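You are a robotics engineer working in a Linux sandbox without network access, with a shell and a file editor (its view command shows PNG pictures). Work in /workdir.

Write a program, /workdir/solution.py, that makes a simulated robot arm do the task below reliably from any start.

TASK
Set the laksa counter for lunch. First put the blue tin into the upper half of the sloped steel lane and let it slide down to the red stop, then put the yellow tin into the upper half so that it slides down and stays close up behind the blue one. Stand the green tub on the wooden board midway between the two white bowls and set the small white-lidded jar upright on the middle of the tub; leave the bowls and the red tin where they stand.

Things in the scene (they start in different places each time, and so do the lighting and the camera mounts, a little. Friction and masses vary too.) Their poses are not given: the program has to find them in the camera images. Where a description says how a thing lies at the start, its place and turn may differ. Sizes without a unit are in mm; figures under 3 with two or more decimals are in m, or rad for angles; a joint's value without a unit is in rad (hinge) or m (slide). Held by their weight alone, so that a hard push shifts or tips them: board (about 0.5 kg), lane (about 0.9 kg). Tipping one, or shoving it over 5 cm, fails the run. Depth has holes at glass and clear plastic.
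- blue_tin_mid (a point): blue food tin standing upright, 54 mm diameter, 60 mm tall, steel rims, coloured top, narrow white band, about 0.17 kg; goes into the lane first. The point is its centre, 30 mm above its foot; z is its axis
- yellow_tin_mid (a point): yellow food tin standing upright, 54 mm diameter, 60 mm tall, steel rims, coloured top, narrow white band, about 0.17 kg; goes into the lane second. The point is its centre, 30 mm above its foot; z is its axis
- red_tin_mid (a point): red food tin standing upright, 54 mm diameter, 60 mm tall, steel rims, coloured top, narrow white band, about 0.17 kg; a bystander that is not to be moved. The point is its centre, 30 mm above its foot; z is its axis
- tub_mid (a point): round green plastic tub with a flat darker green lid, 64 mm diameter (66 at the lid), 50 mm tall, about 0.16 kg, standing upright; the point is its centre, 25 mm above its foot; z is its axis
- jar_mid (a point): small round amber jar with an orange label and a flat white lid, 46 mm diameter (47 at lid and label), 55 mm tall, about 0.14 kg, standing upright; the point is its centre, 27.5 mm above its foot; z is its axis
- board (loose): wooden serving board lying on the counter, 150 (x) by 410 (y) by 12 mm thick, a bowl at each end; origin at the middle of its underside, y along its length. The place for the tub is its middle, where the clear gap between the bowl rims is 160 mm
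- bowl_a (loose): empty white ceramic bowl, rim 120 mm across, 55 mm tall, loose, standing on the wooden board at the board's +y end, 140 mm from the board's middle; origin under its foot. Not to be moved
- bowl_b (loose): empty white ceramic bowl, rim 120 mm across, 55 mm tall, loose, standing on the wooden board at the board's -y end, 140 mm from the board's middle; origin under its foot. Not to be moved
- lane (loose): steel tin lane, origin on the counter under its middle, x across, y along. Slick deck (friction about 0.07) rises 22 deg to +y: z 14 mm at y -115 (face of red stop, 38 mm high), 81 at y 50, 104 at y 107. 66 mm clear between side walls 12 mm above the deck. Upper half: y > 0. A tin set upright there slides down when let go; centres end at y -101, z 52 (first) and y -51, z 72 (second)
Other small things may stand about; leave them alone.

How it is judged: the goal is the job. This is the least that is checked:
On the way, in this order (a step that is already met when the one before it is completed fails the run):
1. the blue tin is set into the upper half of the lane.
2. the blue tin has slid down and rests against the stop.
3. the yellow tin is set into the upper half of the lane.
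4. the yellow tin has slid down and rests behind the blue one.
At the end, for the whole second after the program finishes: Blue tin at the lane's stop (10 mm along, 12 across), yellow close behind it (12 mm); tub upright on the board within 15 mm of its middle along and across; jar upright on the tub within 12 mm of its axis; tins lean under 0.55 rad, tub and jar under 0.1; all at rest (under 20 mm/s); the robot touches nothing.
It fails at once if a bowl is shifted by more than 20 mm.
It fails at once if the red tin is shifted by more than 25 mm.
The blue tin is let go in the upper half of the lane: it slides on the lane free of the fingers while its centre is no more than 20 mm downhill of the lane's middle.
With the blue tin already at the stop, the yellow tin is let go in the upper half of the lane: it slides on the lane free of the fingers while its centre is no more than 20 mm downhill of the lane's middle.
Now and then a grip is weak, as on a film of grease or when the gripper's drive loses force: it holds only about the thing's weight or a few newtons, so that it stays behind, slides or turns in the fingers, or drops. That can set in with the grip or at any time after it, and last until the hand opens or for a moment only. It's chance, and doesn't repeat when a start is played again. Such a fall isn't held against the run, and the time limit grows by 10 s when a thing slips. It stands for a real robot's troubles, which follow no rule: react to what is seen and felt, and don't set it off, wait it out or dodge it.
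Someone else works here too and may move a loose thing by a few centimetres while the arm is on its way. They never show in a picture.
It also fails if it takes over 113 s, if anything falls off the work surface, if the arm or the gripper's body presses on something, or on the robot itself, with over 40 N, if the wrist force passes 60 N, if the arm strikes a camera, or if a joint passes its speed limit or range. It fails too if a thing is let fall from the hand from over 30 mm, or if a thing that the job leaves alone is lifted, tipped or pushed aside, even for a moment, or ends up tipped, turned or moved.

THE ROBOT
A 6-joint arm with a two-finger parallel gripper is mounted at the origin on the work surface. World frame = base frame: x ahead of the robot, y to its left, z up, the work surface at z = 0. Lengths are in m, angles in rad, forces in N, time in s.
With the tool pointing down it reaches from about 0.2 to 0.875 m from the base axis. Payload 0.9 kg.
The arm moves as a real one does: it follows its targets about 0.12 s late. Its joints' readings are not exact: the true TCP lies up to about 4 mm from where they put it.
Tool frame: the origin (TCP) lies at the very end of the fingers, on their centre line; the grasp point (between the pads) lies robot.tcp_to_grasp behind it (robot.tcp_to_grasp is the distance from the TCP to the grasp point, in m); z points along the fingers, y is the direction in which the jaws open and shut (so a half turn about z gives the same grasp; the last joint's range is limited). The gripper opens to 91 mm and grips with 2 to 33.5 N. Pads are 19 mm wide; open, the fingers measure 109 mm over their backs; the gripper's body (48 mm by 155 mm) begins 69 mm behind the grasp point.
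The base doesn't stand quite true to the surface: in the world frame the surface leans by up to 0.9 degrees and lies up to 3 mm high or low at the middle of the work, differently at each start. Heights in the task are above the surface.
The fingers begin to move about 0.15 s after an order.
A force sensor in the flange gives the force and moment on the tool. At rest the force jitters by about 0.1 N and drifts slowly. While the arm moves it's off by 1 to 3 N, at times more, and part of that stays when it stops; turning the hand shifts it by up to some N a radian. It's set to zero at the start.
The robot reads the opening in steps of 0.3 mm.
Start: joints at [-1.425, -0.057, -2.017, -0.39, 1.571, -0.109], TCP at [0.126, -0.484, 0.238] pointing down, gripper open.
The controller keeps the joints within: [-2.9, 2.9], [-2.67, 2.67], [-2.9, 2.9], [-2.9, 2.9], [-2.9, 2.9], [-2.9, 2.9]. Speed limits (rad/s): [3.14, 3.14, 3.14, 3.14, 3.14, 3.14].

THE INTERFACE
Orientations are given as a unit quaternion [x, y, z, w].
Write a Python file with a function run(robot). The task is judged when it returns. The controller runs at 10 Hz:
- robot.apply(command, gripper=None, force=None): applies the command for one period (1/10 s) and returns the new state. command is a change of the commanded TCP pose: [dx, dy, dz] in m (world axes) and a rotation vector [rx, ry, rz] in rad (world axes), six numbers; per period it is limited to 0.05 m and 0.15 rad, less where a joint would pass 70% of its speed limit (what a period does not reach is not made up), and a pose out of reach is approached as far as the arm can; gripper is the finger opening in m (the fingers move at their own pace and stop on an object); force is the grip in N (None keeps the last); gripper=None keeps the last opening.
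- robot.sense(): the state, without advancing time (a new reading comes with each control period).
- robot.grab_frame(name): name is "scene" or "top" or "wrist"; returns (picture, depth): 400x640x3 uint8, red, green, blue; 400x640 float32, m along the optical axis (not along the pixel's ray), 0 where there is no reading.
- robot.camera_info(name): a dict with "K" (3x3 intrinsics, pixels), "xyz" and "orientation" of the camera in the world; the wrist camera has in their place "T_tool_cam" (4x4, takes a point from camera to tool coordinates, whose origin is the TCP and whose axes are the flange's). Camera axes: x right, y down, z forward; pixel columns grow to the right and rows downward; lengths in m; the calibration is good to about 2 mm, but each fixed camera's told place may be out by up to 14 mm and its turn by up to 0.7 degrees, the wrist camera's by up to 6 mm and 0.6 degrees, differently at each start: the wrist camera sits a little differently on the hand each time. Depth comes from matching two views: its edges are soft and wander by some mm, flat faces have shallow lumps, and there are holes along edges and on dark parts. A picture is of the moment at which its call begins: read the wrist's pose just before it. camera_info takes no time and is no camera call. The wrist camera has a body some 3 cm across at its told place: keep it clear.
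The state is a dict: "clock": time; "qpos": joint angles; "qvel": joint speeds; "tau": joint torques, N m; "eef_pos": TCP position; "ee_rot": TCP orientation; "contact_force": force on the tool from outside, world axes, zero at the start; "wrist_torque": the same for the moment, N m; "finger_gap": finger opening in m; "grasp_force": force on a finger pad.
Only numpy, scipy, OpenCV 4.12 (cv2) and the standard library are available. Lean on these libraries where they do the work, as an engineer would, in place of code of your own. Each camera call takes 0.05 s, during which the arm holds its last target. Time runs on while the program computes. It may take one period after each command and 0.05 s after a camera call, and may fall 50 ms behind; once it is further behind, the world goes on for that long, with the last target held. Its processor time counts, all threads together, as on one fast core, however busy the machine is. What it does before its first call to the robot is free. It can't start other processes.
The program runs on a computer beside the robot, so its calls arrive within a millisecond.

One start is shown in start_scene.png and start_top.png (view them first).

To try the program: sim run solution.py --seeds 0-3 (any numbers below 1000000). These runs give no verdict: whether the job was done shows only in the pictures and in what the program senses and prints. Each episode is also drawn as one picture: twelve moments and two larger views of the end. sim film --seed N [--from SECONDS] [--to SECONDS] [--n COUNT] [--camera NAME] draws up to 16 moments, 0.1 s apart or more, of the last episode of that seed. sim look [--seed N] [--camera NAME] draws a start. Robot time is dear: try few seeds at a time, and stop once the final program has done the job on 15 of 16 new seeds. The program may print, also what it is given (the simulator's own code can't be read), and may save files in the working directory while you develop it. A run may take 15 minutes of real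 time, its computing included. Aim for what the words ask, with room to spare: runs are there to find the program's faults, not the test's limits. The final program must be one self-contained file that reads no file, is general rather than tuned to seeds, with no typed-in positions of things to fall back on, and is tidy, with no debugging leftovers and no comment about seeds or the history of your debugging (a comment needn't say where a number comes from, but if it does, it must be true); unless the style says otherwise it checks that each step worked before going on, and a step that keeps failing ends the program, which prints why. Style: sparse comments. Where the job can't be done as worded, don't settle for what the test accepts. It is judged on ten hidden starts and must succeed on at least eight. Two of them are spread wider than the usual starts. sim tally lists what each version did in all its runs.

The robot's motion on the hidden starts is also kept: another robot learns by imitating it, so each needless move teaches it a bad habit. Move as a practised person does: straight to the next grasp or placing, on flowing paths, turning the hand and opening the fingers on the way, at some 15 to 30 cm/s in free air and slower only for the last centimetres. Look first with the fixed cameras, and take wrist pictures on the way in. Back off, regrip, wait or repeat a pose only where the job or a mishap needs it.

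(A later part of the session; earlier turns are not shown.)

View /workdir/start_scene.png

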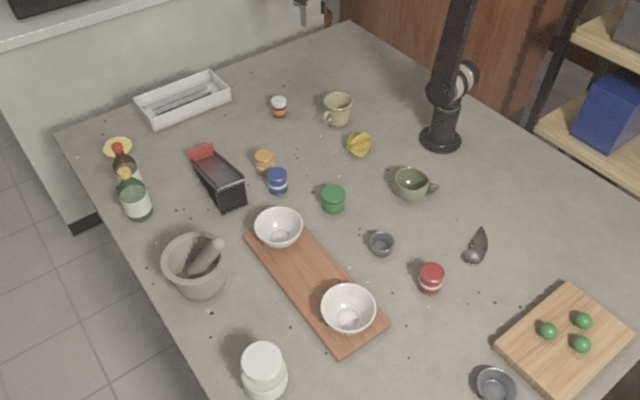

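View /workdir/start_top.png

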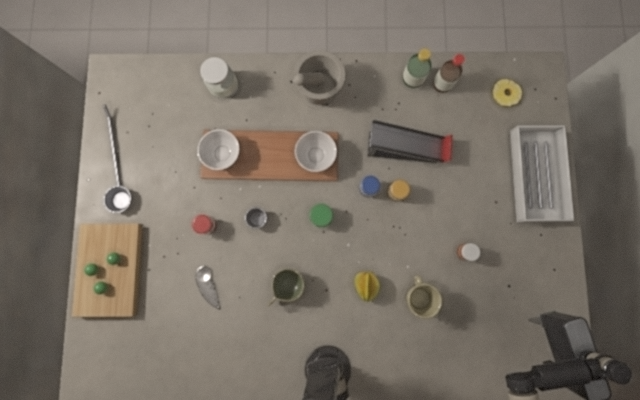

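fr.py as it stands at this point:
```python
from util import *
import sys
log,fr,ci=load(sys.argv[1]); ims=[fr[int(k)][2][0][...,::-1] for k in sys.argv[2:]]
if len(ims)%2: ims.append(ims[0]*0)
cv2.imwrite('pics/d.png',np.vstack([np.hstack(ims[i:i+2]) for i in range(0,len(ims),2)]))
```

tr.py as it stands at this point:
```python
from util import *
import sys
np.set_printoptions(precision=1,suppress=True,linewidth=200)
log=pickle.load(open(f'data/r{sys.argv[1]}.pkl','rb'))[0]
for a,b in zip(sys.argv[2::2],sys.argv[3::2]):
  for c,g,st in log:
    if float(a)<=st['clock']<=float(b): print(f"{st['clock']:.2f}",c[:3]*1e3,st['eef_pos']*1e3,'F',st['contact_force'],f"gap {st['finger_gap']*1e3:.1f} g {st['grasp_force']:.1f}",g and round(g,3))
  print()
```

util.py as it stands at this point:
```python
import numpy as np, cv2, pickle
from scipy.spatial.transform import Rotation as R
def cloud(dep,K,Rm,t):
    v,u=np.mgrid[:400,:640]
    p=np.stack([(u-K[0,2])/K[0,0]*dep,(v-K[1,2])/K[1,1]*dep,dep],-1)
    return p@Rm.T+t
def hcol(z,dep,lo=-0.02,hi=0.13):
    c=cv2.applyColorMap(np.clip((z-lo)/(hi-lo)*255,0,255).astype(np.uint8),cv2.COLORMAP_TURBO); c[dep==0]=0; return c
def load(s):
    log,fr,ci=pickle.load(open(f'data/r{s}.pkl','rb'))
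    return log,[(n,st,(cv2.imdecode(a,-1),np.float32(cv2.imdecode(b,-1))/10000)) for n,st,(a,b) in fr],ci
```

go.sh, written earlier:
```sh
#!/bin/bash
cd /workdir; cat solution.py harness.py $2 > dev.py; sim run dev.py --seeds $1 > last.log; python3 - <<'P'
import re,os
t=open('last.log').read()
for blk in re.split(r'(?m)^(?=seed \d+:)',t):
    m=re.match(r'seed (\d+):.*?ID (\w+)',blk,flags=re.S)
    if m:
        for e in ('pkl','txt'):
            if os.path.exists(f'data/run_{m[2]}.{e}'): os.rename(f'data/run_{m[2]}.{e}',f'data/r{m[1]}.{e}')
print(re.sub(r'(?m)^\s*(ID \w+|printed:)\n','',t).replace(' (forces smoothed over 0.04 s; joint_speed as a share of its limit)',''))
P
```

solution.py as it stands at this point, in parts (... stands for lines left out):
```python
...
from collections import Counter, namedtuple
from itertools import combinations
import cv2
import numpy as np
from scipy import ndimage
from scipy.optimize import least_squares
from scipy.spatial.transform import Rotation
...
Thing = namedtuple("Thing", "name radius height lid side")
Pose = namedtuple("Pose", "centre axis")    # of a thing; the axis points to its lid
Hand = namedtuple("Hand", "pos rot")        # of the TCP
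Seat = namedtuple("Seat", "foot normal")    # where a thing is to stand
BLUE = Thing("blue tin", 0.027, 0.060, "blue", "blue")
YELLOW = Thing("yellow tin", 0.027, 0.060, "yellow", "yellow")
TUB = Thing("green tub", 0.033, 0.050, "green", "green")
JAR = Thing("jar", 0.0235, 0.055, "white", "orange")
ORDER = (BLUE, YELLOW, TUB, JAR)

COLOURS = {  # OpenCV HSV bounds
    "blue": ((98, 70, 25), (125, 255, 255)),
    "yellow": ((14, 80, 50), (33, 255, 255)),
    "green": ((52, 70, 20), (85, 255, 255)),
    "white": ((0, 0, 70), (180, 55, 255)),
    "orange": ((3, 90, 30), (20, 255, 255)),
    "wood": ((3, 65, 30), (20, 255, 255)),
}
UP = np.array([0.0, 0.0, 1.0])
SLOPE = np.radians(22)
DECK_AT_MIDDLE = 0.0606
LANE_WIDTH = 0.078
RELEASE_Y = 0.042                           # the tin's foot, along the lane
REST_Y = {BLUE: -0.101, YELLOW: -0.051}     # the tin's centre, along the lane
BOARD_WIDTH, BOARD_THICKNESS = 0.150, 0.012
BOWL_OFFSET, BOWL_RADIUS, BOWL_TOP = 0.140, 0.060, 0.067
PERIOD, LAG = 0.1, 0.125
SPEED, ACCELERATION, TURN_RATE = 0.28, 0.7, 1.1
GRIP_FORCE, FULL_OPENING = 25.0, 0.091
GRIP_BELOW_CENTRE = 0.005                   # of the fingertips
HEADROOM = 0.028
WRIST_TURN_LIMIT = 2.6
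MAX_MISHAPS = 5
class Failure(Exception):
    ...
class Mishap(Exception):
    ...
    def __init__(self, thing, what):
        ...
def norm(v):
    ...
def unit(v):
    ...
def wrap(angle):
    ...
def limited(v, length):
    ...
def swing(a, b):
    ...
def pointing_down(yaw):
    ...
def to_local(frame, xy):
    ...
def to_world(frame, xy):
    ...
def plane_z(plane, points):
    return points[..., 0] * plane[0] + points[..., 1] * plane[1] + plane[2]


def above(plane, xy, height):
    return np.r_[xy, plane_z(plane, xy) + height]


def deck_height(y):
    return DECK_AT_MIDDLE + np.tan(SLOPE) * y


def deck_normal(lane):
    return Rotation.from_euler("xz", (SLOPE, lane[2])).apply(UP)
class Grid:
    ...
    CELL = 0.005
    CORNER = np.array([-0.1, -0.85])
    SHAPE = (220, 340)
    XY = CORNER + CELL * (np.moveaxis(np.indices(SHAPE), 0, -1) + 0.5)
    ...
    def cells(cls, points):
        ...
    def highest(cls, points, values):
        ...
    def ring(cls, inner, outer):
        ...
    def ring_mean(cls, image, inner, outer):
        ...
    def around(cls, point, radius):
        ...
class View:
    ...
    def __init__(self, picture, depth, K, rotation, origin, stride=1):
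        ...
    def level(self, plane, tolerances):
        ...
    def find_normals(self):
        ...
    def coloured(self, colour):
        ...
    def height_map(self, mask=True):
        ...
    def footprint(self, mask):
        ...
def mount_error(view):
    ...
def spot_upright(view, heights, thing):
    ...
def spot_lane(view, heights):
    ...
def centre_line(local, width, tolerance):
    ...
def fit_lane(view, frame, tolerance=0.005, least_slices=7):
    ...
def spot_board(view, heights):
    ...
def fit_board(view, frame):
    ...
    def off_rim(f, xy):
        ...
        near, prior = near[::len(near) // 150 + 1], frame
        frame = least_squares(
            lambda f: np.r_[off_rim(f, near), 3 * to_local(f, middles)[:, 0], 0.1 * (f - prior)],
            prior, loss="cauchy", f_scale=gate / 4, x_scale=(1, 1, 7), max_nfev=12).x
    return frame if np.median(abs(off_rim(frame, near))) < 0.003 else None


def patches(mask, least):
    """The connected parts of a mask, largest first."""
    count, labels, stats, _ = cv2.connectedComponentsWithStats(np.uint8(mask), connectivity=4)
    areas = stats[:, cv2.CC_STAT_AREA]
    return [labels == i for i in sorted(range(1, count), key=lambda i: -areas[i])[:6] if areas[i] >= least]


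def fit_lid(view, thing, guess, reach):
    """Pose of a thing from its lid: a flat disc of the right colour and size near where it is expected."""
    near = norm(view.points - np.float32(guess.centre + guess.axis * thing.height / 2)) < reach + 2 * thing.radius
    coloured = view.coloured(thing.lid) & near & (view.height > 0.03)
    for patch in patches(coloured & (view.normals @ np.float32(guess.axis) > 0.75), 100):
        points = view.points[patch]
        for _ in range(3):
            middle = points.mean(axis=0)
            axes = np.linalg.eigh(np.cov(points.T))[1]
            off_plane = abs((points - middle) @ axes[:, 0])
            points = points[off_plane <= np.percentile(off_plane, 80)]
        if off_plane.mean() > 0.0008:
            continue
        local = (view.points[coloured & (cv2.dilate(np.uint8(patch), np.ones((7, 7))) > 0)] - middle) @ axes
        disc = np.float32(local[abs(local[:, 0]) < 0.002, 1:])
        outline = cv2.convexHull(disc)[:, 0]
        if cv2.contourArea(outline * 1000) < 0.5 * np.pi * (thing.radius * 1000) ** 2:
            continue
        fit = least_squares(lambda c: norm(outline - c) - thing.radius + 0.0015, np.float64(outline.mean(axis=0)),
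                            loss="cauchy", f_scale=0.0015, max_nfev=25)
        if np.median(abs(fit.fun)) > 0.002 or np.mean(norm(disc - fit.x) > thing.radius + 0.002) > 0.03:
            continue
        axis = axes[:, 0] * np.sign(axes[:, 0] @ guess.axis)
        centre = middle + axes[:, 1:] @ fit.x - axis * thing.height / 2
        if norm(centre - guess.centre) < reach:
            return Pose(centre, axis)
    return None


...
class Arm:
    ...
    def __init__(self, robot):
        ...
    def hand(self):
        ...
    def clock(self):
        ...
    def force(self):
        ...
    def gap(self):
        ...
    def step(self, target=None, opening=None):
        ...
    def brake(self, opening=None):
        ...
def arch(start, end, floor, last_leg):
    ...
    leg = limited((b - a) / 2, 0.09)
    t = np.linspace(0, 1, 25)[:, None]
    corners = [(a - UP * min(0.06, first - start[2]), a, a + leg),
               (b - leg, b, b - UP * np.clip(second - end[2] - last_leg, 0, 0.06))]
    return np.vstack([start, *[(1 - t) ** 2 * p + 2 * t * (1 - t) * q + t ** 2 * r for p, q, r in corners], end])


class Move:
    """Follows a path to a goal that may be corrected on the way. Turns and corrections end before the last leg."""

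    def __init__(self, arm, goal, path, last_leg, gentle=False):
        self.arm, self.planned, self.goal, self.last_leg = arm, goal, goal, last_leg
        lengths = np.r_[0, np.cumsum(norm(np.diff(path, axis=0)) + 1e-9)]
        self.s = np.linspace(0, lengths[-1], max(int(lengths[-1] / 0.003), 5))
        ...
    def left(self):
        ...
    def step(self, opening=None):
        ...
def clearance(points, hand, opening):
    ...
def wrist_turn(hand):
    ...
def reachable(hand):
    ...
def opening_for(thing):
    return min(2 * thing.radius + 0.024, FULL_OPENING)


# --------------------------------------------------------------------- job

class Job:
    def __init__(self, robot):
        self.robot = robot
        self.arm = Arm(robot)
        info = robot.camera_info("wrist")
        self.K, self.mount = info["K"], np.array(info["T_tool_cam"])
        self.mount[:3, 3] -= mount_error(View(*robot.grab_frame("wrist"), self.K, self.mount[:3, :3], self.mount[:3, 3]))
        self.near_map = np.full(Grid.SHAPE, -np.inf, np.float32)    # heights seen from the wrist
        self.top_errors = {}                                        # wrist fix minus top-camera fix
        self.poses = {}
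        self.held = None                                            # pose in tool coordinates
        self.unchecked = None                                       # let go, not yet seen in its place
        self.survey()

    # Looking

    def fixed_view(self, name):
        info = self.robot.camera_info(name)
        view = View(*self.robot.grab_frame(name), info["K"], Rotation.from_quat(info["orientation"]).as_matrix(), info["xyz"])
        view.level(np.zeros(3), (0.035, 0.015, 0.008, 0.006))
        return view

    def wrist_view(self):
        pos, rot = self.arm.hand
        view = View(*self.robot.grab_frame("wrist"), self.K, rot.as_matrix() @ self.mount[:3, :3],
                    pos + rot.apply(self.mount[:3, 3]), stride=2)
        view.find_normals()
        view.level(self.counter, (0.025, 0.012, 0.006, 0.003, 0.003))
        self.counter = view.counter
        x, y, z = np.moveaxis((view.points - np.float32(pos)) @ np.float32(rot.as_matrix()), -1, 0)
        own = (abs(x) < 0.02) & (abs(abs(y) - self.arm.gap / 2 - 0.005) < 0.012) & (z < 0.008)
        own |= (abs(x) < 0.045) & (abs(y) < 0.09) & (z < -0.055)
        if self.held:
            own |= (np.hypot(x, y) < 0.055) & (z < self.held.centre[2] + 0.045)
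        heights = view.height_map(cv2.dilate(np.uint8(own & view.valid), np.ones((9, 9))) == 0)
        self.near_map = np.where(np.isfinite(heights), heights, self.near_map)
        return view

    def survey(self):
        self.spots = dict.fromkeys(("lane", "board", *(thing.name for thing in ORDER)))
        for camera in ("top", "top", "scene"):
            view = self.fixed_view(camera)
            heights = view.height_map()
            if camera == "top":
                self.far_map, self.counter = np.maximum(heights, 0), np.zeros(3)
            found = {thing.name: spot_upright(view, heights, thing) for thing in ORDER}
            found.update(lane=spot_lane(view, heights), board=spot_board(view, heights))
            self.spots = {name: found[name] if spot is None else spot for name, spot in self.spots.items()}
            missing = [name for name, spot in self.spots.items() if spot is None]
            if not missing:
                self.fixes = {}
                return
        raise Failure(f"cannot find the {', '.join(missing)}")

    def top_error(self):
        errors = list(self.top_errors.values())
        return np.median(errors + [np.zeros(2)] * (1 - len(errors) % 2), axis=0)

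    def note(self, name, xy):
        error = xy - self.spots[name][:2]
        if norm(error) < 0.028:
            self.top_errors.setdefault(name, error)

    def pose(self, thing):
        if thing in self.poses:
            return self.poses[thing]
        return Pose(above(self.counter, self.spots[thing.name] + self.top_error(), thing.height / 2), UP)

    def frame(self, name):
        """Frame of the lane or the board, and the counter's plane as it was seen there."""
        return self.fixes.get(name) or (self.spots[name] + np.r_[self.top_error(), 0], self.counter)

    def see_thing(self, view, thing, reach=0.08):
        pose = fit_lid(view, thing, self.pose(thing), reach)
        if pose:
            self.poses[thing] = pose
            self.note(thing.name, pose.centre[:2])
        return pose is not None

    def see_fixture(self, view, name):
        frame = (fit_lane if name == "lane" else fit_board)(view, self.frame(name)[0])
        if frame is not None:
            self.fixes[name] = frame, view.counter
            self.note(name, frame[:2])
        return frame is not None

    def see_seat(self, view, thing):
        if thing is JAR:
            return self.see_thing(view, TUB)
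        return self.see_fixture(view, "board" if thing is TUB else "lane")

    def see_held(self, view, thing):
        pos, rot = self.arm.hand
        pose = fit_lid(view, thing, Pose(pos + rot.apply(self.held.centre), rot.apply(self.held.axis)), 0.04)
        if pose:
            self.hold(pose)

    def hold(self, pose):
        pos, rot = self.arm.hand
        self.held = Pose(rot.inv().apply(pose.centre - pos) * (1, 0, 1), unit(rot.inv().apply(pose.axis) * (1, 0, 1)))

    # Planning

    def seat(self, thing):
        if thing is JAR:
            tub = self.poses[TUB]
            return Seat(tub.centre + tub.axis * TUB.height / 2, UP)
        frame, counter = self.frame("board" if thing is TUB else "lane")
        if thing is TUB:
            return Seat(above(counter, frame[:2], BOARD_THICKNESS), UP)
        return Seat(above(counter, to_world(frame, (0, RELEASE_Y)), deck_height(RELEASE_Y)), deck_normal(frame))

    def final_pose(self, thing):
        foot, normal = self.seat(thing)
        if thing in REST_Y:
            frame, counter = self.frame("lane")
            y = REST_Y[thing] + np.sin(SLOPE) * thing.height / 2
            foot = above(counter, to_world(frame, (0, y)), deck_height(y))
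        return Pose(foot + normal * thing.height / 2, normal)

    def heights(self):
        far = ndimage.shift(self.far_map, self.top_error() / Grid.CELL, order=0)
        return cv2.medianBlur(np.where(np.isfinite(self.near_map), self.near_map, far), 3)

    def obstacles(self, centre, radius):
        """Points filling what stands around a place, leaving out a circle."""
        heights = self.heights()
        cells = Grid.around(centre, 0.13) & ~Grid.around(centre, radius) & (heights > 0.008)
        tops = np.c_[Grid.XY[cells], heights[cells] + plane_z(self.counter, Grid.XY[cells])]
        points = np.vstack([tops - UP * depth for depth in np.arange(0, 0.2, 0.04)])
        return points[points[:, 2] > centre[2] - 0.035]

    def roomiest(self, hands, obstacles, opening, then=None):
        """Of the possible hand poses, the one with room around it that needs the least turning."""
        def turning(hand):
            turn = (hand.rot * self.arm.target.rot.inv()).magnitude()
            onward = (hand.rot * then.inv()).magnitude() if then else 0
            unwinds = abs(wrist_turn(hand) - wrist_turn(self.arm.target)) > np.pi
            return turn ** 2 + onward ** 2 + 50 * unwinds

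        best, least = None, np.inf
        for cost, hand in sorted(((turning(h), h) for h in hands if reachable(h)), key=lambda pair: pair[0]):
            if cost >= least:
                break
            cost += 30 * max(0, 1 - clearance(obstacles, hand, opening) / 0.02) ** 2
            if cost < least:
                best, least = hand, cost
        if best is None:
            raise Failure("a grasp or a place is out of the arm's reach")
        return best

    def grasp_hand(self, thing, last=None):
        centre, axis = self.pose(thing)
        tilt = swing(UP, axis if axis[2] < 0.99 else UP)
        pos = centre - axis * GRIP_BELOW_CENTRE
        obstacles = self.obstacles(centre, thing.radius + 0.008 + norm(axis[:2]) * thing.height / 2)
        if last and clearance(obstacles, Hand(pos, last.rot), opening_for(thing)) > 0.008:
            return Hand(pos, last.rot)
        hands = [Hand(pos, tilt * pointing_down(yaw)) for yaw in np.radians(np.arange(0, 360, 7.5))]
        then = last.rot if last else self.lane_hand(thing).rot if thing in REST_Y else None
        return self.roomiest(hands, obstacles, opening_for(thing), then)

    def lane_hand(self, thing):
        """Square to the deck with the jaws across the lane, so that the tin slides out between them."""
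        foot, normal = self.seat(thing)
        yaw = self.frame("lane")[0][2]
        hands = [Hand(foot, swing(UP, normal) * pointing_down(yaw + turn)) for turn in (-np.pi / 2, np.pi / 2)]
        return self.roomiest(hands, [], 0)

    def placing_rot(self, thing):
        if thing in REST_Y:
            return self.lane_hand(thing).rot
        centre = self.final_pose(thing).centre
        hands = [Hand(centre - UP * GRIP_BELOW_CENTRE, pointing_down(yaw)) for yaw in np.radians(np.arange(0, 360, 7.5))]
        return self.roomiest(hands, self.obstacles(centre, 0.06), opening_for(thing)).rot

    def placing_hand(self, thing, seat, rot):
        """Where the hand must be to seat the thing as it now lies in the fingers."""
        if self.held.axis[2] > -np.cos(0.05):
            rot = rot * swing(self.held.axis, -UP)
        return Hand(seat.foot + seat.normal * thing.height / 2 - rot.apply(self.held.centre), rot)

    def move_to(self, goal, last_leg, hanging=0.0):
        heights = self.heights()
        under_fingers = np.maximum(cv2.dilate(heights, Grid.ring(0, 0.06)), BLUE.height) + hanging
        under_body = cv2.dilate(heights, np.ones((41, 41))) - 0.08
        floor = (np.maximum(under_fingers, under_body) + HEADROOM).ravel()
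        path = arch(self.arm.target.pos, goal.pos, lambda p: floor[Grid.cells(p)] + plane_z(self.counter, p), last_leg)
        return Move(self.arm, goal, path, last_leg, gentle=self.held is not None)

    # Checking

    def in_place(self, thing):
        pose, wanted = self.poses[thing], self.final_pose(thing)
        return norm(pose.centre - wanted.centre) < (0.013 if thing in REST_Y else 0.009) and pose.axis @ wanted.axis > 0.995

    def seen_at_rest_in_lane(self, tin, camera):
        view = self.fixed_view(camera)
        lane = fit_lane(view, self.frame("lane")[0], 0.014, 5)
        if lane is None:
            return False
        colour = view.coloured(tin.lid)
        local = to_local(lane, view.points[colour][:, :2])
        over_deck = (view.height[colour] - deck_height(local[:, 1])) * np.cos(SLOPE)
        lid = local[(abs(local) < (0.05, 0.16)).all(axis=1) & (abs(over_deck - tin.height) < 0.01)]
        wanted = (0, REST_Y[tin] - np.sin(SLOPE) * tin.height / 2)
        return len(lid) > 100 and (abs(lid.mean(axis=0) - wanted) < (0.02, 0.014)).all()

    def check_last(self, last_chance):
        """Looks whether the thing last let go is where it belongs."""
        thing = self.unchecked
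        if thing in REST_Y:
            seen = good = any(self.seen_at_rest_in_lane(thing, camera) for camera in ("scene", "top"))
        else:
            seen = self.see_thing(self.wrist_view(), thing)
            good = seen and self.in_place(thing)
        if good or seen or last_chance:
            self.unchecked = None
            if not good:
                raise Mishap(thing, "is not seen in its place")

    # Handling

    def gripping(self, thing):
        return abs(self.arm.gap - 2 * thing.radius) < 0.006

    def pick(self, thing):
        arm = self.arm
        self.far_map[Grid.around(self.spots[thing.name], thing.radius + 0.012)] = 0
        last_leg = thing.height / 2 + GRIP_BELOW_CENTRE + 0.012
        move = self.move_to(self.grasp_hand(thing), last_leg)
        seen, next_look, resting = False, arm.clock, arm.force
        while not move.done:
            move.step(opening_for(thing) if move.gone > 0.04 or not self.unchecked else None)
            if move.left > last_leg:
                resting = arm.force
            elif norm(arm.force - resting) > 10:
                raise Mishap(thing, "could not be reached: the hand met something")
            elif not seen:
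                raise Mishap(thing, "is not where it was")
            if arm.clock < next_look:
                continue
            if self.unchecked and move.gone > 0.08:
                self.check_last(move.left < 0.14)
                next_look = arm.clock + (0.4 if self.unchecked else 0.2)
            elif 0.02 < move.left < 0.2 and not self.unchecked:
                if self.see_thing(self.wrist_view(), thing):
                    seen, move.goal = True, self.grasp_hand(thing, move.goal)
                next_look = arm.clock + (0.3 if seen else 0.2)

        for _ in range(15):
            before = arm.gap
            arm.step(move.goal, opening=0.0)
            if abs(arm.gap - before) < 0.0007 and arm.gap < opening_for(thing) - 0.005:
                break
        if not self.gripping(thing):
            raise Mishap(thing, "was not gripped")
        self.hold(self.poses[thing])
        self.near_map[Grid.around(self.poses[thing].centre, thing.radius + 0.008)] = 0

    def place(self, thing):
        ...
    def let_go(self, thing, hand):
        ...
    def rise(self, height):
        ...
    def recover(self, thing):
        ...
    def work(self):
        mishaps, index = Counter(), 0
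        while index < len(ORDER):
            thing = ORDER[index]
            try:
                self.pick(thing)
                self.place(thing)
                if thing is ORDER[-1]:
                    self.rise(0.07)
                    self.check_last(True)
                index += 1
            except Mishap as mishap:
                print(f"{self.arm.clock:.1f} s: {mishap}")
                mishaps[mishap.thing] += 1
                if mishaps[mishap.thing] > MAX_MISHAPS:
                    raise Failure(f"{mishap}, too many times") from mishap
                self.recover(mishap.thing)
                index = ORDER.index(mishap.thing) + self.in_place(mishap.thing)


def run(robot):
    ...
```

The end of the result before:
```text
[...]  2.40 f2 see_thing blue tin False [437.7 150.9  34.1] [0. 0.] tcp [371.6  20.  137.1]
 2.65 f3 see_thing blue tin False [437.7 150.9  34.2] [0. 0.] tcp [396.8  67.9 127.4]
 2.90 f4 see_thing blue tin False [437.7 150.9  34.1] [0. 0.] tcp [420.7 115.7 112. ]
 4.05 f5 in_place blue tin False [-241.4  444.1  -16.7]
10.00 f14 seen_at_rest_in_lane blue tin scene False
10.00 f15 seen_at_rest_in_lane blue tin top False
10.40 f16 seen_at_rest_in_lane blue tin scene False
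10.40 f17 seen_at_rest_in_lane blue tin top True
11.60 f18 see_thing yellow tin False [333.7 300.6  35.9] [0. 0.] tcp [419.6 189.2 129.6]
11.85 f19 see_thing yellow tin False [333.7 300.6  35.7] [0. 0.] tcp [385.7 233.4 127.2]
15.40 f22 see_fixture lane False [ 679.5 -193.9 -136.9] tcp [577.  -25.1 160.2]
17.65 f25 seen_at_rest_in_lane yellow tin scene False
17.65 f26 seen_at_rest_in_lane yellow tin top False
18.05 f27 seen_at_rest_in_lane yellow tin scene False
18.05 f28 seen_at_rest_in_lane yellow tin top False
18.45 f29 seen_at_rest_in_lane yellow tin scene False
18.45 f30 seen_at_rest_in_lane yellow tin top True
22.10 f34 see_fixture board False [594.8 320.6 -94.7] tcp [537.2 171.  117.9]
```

```bash
cd /workdir; sim tally | tail -3; python3 fr.py 2 3 4 14 15 27 28; python3 tr.py 1 4.2 5.6 6.9 8.1 20.6 21.4 28.6 29.3; head -12 data/r2.txt
```

View /workdir/pics/d.png

```text
version 4, dev.py: 1 runs, on seeds 0; peak wrist force 3 N, highest fall 5 mm, largest shift of a thing to be left alone 0 mm
version 5, dev.py: 2 runs, on seeds 1-2; peak wrist force 3 N, highest fall 5 mm, largest shift of a thing to be left alone 0 mm
The program as it stands hasn't run.
4.20 [  0.2   0.  -10.6] [485.9 385.2  62.3] F [-1.1 -1.  -0. ] gap 77.9 g 0.0 0.078
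4.30 [ 0.1 -0.1 -7.6] [486.4 385.2  49.9] F [-0.6  0.2  0.2] gap 77.9 g 0.0 0.078
4.40 [ 0.  -0.1 -4.6] [486.9 385.1  41.5] F [-1.1 -0.1  0.6] gap 77.9 g 0.0 0.078
4.50 [-0.  -0.1 -3. ] [487.5 384.6  36.1] F [-0.3 -0.5  0.9] gap 77.9 g 0.0 0.078
4.60 [-0.1  0.  -1.3] [488.  384.   32.7] F [-0.7 -0.2  0.7] gap 77.9 g 0.0 0.078
4.70 [-0.2  0.1  0. ] [488.3 383.6  30.9] F [-1.3 -0.3  0.3] gap 77.9 g 0.0 0.0
4.80 [-0.2  0.1 -0.1] [488.4 383.4  30.5] F [-0.8  0.6  0.8] gap 74.9 g 0.0 0.0
4.90 [-0.2  0.1 -0.2] [488.4 383.4  30.3] F [-1.   0.1  1.2] gap 61.7 g 0.0 0.0
5.00 [-0.2  0.1 -0.2] [488.2 383.6  30.1] F [-1.3 -0.7  1.6] gap 53.5 g 25.0 0.0
5.10 [-0.2  0.1 -0.1] [488.2 383.6  30.1] F [-1.1 -0.2  1.8] gap 53.5 g 25.0 0.0
5.20 [0. 0. 7.] [488.  383.4  30.1] F [0.1 0.6 0.2] gap 53.5 g 25.0 None
5.30 [-0.1  0.2 14. ] [486.1 382.2  33.3] F [-1.2 -0.4 -2.6] gap 53.5 g 25.0 None
5.40 [ 0.2  0.3 21. ] [485.4 381.8  45.5] F [-1.1 -1.1 -3. ] gap 53.5 g 25.0 None
5.50 [ 2.1 -2.1 27.7] [485.9 382.3  65.5] F [-1.3 -0.7 -3.1] gap 53.5 g 25.0 None

6.90 [-0.   0.  -8.5] [628.  207.8 134.8] F [-0.6 -1.4 -4.2] gap 53.5 g 25.0 None
7.00 [-0.3 -0.1 -6.3] [627.4 208.  125.7] F [-0.4 -1.5 -3.6] gap 53.5 g 25.0 None
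7.10 [-0.1 -0.2 -4.7] [626.9 208.3 118.7] F [-1.8 -1.4 -3.6] gap 53.5 g 25.0 None
7.20 [-0.1 -0.2 -3.6] [626.6 208.7 113.6] F [-1.5 -1.7 -4. ] gap 53.5 g 25.0 None
7.30 [-0.  -0.3 -2.7] [626.3 209.3 109.8] F [-1.5 -1.8 -4.2] gap 53.5 g 25.0 None
7.40 [ 0.  -0.3 -1.3] [626.3 208.8 107. ] F [-0.9 -1.7 -3.6] gap 53.5 g 25.0 None
7.50 [ 0.  -0.2 -0.1] [626.5 207.9 105.5] F [-1.7 -0.9 -3.4] gap 53.5 g 25.0 0.078
7.60 [-0.  -0.1 -0.2] [627.  207.5 105.6] F [-1.1 -0.8 -1.2] gap 56.8 g 0.0 0.078
7.70 [-0.1 -0.1 -0.3] [627.2 207.1 105.6] F [-0.5 -1.3 -1.3] gap 69.6 g 0.0 0.078
7.80 [-0.3 -1.5  6.8] [626.8 206.6 105.4] F [-1.  -1.2 -1.3] gap 76.9 g 0.0 None
7.90 [-1.9 -9.4  9.7] [625.7 204.2 109.5] F [-1.2 -0.8 -2.5] gap 77.9 g 0.0 None
8.00 [ -3.8 -19.4   6.8] [624.9 195.5 118.9] F [-1.   0.2 -1.4] gap 77.9 g 0.0 None
8.10 [ -5.5 -27.2   3. ] [621.8 177.7 126.3] F [-1.4 -0.4 -1. ] gap 77.9 g 0.0 0.078

20.60 [-0.   0.3 -5.1] [ 662.5 -278.5   51.5] F [-1.5 -1.  -0.9] gap 63.7 g 25.0 None
20.70 [-0.   0.2 -3.8] [ 662.3 -278.3   45.7] F [-0.7 -0.4  0.1] gap 63.7 g 25.0 None
20.80 [ 0.   0.2 -2.9] [ 662.2 -278.    41.5] F [-0.7 -1.1 -0.8] gap 63.7 g 25.0 None
20.90 [ 0.   0.2 -2. ] [ 662.2 -277.6   38.3] F [-0.9 -1.3 -1.9] gap 63.7 g 25.0 None
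21.00 [ 0.   0.1 -0. ] [ 662.2 -277.3   36.3] F [-0.4  0.1 -1. ] gap 63.7 g 25.0 0.09
21.10 [ 0.   0.1 -0.1] [ 662.5 -277.2   36. ] F [-0.4 -0.7  0.6] gap 67.0 g 0.0 0.09
21.20 [-0.   0.1 -0.2] [ 662.6 -277.1   36. ] F [-0.  -0.5  0.1] gap 79.9 g 0.0 0.09
21.30 [-0.1  0.1  7. ] [ 662.4 -276.9   36. ] F [-0.2 -0.3  0.1] gap 88.8 g 0.0 None
21.40 [-0.9  2.1 13.7] [ 661.3 -276.1   40.1] F [-1.  -1.  -0.5] gap 89.8 g 0.0 None

28.65 [-0.1 -0.1 -3. ] [ 663.5 -276.2   93.8] F [-1.2 -0.6 -1.4] gap 45.5 g 25.0 None
28.75 [-0.1 -0.1 -2.2] [ 663.5 -276.    90.6] F [-0.8 -0.5 -1.6] gap 45.5 g 25.0 None
28.85 [-0.1 -0.1 -0.1] [ 663.3 -276.    88.3] F [-0.8 -0.1 -1.9] gap 45.5 g 25.0 None
28.95 [-0.1 -0.1 -0.1] [ 663.3 -276.    87.6] F [-0.5  0.5 -2. ] gap 45.5 g 25.0 0.071
29.05 [-0.1 -0.1 -0.2] [ 663.6 -276.2   87.9] F [0.2 0.5 0. ] gap 48.8 g 0.0 0.071
29.15 [-0.1 -0.1 -0.3] [ 663.6 -276.3   88. ] F [0.2 0.9 0.1] gap 61.7 g 0.0 0.071
29.25 [0. 0. 7.] [ 663.3 -276.2   87.8] F [-0.8  0.6 -0.6] gap 70.0 g 0.0 None

 2.40 f2 see_thing blue tin False [437.7 150.9  34.1] [0. 0.] tcp [371.6  20.  137.1]
 2.65 f3 see_thing blue tin False [437.7 150.9  34.2] [0. 0.] tcp [396.8  67.9 127.4]
 2.90 f4 see_thing blue tin False [437.7 150.9  34.1] [0. 0.] tcp [420.7 115.7 112. ]
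 4.05 f5 see_thing blue tin True [443.8 142.7  34.2] [-0.1 -0.9] tcp [438.  149.6  74.3]
 4.05 f5 in_place blue tin False [-241.4  444.1  -16.7]
 4.20 f6 see_thing blue tin True [443.5 142.7  34.2] [-0.2 -1. ] tcp [437.6 149.5  76.1]
 4.55 f7 see_thing blue tin True [443.9 142.8  34.2] [-0.2 -0.9] tcp [442.6 145.   94.5]
 4.90 f8 see_thing blue tin True [443.6 142.8  34.2] [-0.1 -0.9] tcp [445.3 142.8  88.5]
 5.25 f9 see_thing blue tin True [443.9 143.   34.2] [-0.3 -1.1] tcp [445.7 142.9  71.3]
 6.30 f9 pick blue tin gap 53.5 held [-0.6 -0.  -4.4] q6 2.42 est 2.53
 6.70 f10 see_held None [-0.3 -0.  -4.1] 0.9
 7.75 f11 see_held None [-0.1  0.  -4.1] 1.0
```

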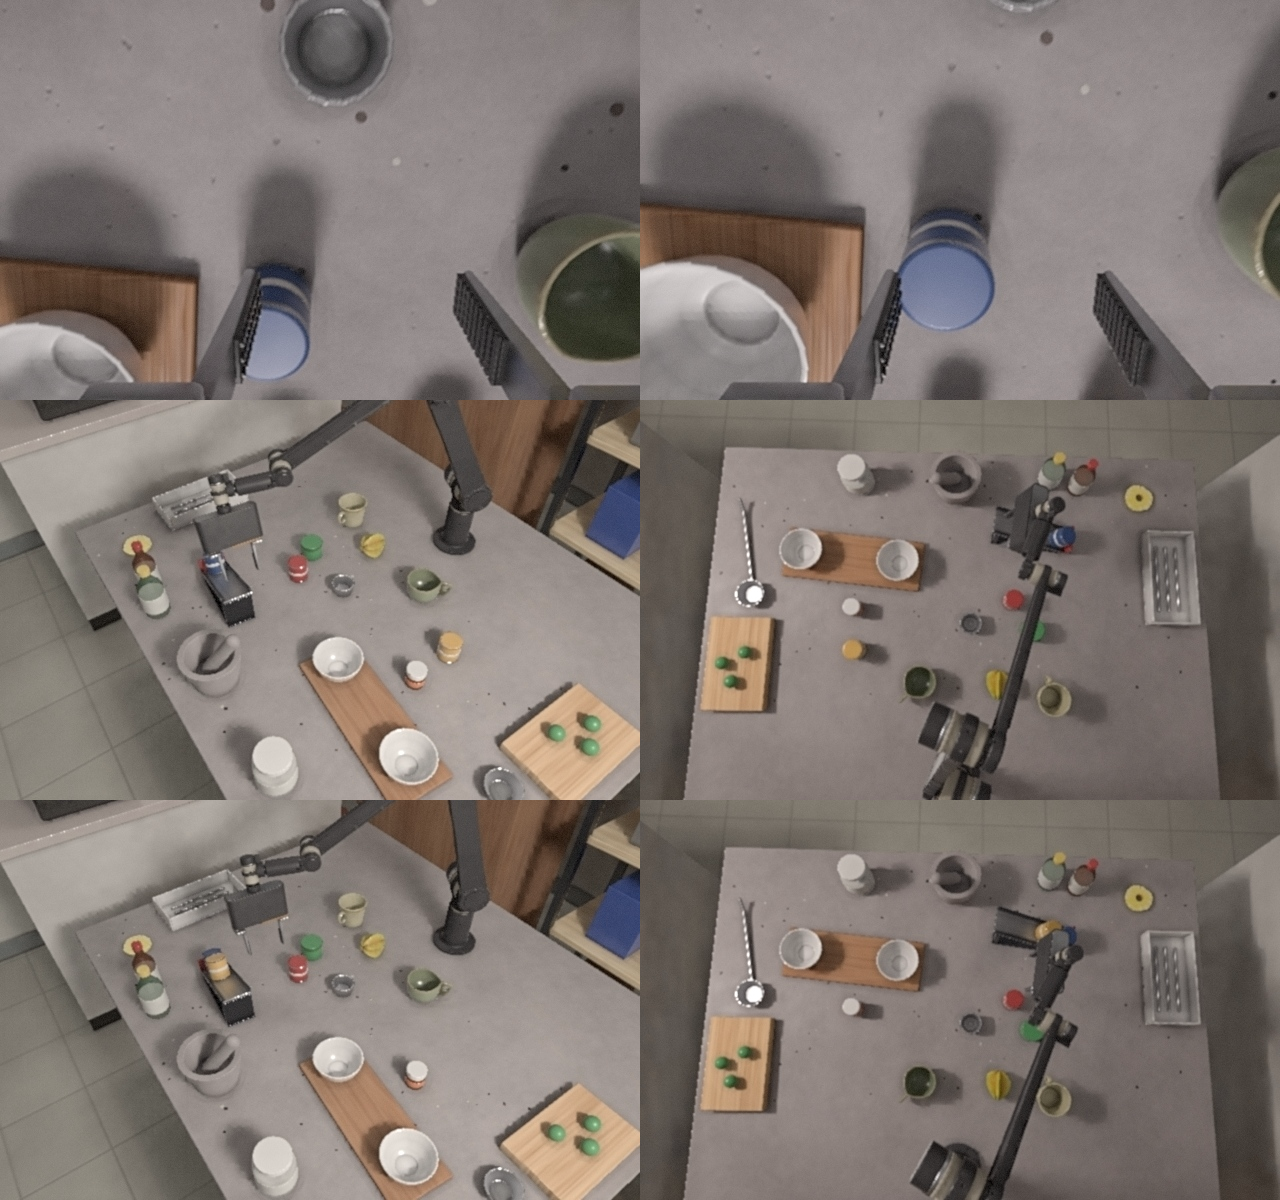

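```bash
cd /workdir; cat > ed.py <<'E'
s=open('solution.py').read()
def rep(a,b):
    global s
    assert s.count(a)==1,(s.count(a),a); s=s.replace(a,b)
def between(a,b,new):
    global s
    i=s.index(a); j=s.index(b,i); s=s[:i]+new+s[j:]
def save(): open('solution.py','w').write(s)
E
python3 - <<'E'
from ed import *
rep('"blue": ((98, 70, 25)','"blue": ((98, 55, 25)')
between('def fit_lid(','        points = view.points[patch]','''def fit_lid(view, thing, guess, reach):
    """Pose of a thing from its lid: a flat disc of the right size on a body of the right colour."""
    near = norm(view.points - np.float32(guess.centre + guess.axis * thing.height / 2)) < reach + 2 * thing.radius
    near &= view.valid & (view.height > 0.03)
    for patch in patches(near & (view.normals @ np.float32(guess.axis) > 0.75), 100):
''')
rep("view.points[coloured & (cv2.dilate","view.points[near & (cv2.dilate")
rep("[:6] if areas","[:10] if areas")
rep('''        if norm(centre - guess.centre) < reach:
            return Pose(centre, axis)
''','''        body = near & (off_surface(view.points, thing, Pose(centre, axis)) < 0.003)
        if norm(centre - guess.centre) < reach and view.coloured(thing.lid)[body].mean() > 0.2:
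            return Pose(centre, axis)
''')
rep('''def deck_height(y):''','''def off_surface(points, thing, pose):
    """Signed distance of points from a thing's surface."""
    offset = points - np.asarray(pose.centre, points.dtype)
    along = offset @ np.asarray(pose.axis, points.dtype)
    across = np.sqrt(abs(np.einsum("...i,...i", offset, offset) - along ** 2))
    return np.maximum(across - thing.radius, abs(along) - thing.height / 2)


def deck_height(y):''')
between('def arch(','class Move','''def arch(start, end, floor, first_leg, last_leg):
    """A path that leaves and arrives vertically, with rounded corners, and crosses above floor(points)."""
    span = norm((end - start)[:2])
    share = np.linspace(0, 1, 40)
    least = floor(start + share[:, None] * (end - start))
    if span < 0.02:
        least = np.minimum(least, start[2])
    rounding = min(0.035, span)
    first = max(least[share * span <= 0.04].max(), start[2] + (first_leg + rounding if first_leg else 0))
    second = max(least[(1 - share) * span <= 0.04].max(), end[2] + last_leg + rounding)
    excess = max((least - first - share * (second - first)).max(), 0)
    first, second = (min(z + 2 * excess, max(z, least.max())) for z in (first, second))
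    excess = max((least - first - share * (second - first)).max(), 0)
    a, b = np.r_[start[:2], first + excess], np.r_[end[:2], second + excess]
    leg = limited((b - a) / 2, 0.09)
    t = np.linspace(0, 1, 25)[:, None]
    corners = [(a - UP * min(a[2] - start[2] - first_leg, 0.06), a, a + leg),
               (b - leg, b, b - UP * min(b[2] - end[2] - last_leg, 0.06))]
    return np.vstack([start, *[(1 - t) ** 2 * p + 2 * t * (1 - t) * q + t ** 2 * r for p, q, r in corners], end])


''')
rep("def move_to(self, goal, last_leg, hanging=0.0):","def move_to(self, goal, first_leg, last_leg, hanging=0.0):")
rep("plane_z(self.counter, p), last_leg)","plane_z(self.counter, p),\n                    first_leg, last_leg)")
between('    def survey(self):','    def top_error','''    def survey(self):
        """Finds everything from above; the scene camera is matched to that and fills in what is missing."""
        views = {camera: self.fixed_view(camera) for camera in ("top", "scene")}
        self.far_map = np.maximum(views["top"].height_map(), 0)
        self.spots, oblique = (spot_all(view) for view in views.values())
        shifts = [self.spots[name][:2] - spot[:2] for name, spot in oblique.items() if name in self.spots]
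        self.to_top = {"top": np.zeros(2), "scene": np.median(shifts or [np.zeros(2)], axis=0)}
        for name, spot in oblique.items():
            self.spots.setdefault(name, np.r_[spot[:2] + self.to_top["scene"], spot[2:]])
        self.first_views = views
        for name in ("lane", "board", *(thing.name for thing in ORDER)):
            if name not in self.spots:
                raise Failure(f"cannot find the {name}")

''')
rep("        self.poses = {}\n","        self.counter = np.zeros(3)\n        self.poses, self.fixes = {}, {}\n")
rep('''def patches(mask''','''def spot_all(view):
    heights = view.height_map()
    spots = {thing.name: spot_upright(view, heights, thing) for thing in ORDER}
    spots.update(lane=spot_lane(view, heights), board=spot_board(view, heights))
    return {name: spot for name, spot in spots.items() if spot is not None}


def patches(mask''')
between('    def seen_at_rest_in_lane','    # Handling','''    def seen_in_place(self, thing, camera):
        """Whether a fixed camera shows the lid where it should end up."""
        view = self.fixed_view(camera)
        centre, axis = self.final_pose(thing)
        lid = centre + axis * thing.height / 2
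        lid -= np.r_[self.top_error() + self.to_top[camera], plane_z(self.counter, lid)]
        colour = view.coloured(thing.lid)
        offsets = np.c_[view.points[colour][:, :2], view.height[colour]] - lid
        offsets = offsets[(norm(offsets) < 0.06) & (abs(offsets @ axis) < 0.012)]
        return len(offsets) > 60 and norm(offsets.mean(axis=0)) < 0.02

    def check_last(self, cameras, last_chance=False):
        """Looks whether the thing last let go is where it belongs."""
        thing = self.unchecked
        for camera in cameras:
            if camera != "wrist":
                good = self.seen_in_place(thing, camera)
            else:
                seen = self.see_thing(self.wrist_view(), thing)
                good = seen and self.in_place(thing)
                last_chance |= seen
            if good:
                self.unchecked = None
                return
        if last_chance:
            self.unchecked = None
            raise Mishap(thing, "is not seen in its place")

''')
between('    def pick(self','        for _ in range(15)','''    def pick(self, thing):
        arm = self.arm
        self.far_map[Grid.around(self.spots[thing.name], thing.radius + 0.012)] = 0
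        last_leg = thing.height / 2 + GRIP_BELOW_CENTRE + 0.012
        first_leg = 0.03 if self.unchecked else 0.0
        move = self.move_to(self.grasp_hand(thing), first_leg, last_leg)
        check_at, check_camera = (0.17, "scene") if self.unchecked in REST_Y else (0.055, "wrist")
        seen, next_look, resting = False, arm.clock, arm.force
        while not move.done:
            move.step(opening_for(thing) if move.gone >= 2 * first_leg else None)
            if move.left > last_leg:
                resting = arm.force
            elif norm(arm.force - resting) > 10:
                raise Mishap(thing, "could not be reached: the hand met something")
            if self.unchecked and move.gone > check_at:
                check_at = np.inf
                self.check_last([check_camera])
            elif 0.02 < move.left < 0.16 and (arm.clock >= next_look or not seen and move.left < last_leg + 0.03):
                if self.see_thing(self.wrist_view(), thing):
                    seen, move.goal = True, self.grasp_hand(thing, move.goal)
                elif not seen and move.left < last_leg:
                    raise Mishap(thing, "is not where it was")
                next_look = arm.clock + 0.3
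        if self.unchecked:
            self.check_last(["scene", "top"], last_chance=True)

''')
rep("self.check_last(True)",'self.check_last(["wrist"], last_chance=True)')
save()
h=open('harness.py').read().replace('seen_at_rest_in_lane','seen_in_place'); open('harness.py','w').write(h)
E
cat > x_lay.py <<'E'
def _work(self):
    for thing in (YELLOW,TUB,JAR):
        self.pick(thing)
        p,r=self.arm.target
        self.rise(.07)
        def go(pos,rot):
            m=Move(self.arm,Hand(pos,rot),np.array([self.arm.target.pos,pos]),0)
            while not m.done: m.step()
        r0=pointing_down(np.arctan2(p[1],p[0])); r2=r0*Rotation.from_euler('y',1.0)
        go(p+UP*.1,r0); go(p+UP*.06,r2); go(p+UP*.02,r2)
        self.let_go(thing,self.arm.target); self.rise(.08); go(p+UP*.14,r0)
        for i in range(6): self.arm.step()
        self.wrist_view()
        go(p+UP*.11+(.05,0,0),r0); self.arm.step(); self.wrist_view()
Job.work=_work
E
./go.sh 20 x_lay.py; python3 -c "
from util import *
log,fr,ci=load(20)
print([(i,f[0][0],round(f[1]['clock'],1)) for i,f in enumerate(fr)])"
```

```text
seed 20: ran (35.42 s, 0.22 s of it while the program computed)
  peaks: {'wrist_N': 2.59, 'joint_speed': 0.7}; upsets: ['blue_tin was moved 26 mm at 2.0 s']
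    The counter is set.
seed 20 drawn, picture: /workdir/pics/film_31_20.png
1 run

[(0, 'w', 0.0), (1, 't', 0.0), (2, 's', 0.0), (3, 'w', 1.8), (4, 'w', 2.1), (5, 'w', 11.1), (6, 'w', 12.1), (7, 'w', 12.6), (8, 'w', 12.9), (9, 'w', 20.9), (10, 'w', 21.9), (11, 'w', 23.7), (12, 'w', 24.1), (13, 'w', 32.9), (14, 'w', 33.9), (15, 't', 33.9), (16, 's', 33.9), (17, 'w', 33.9)]
```

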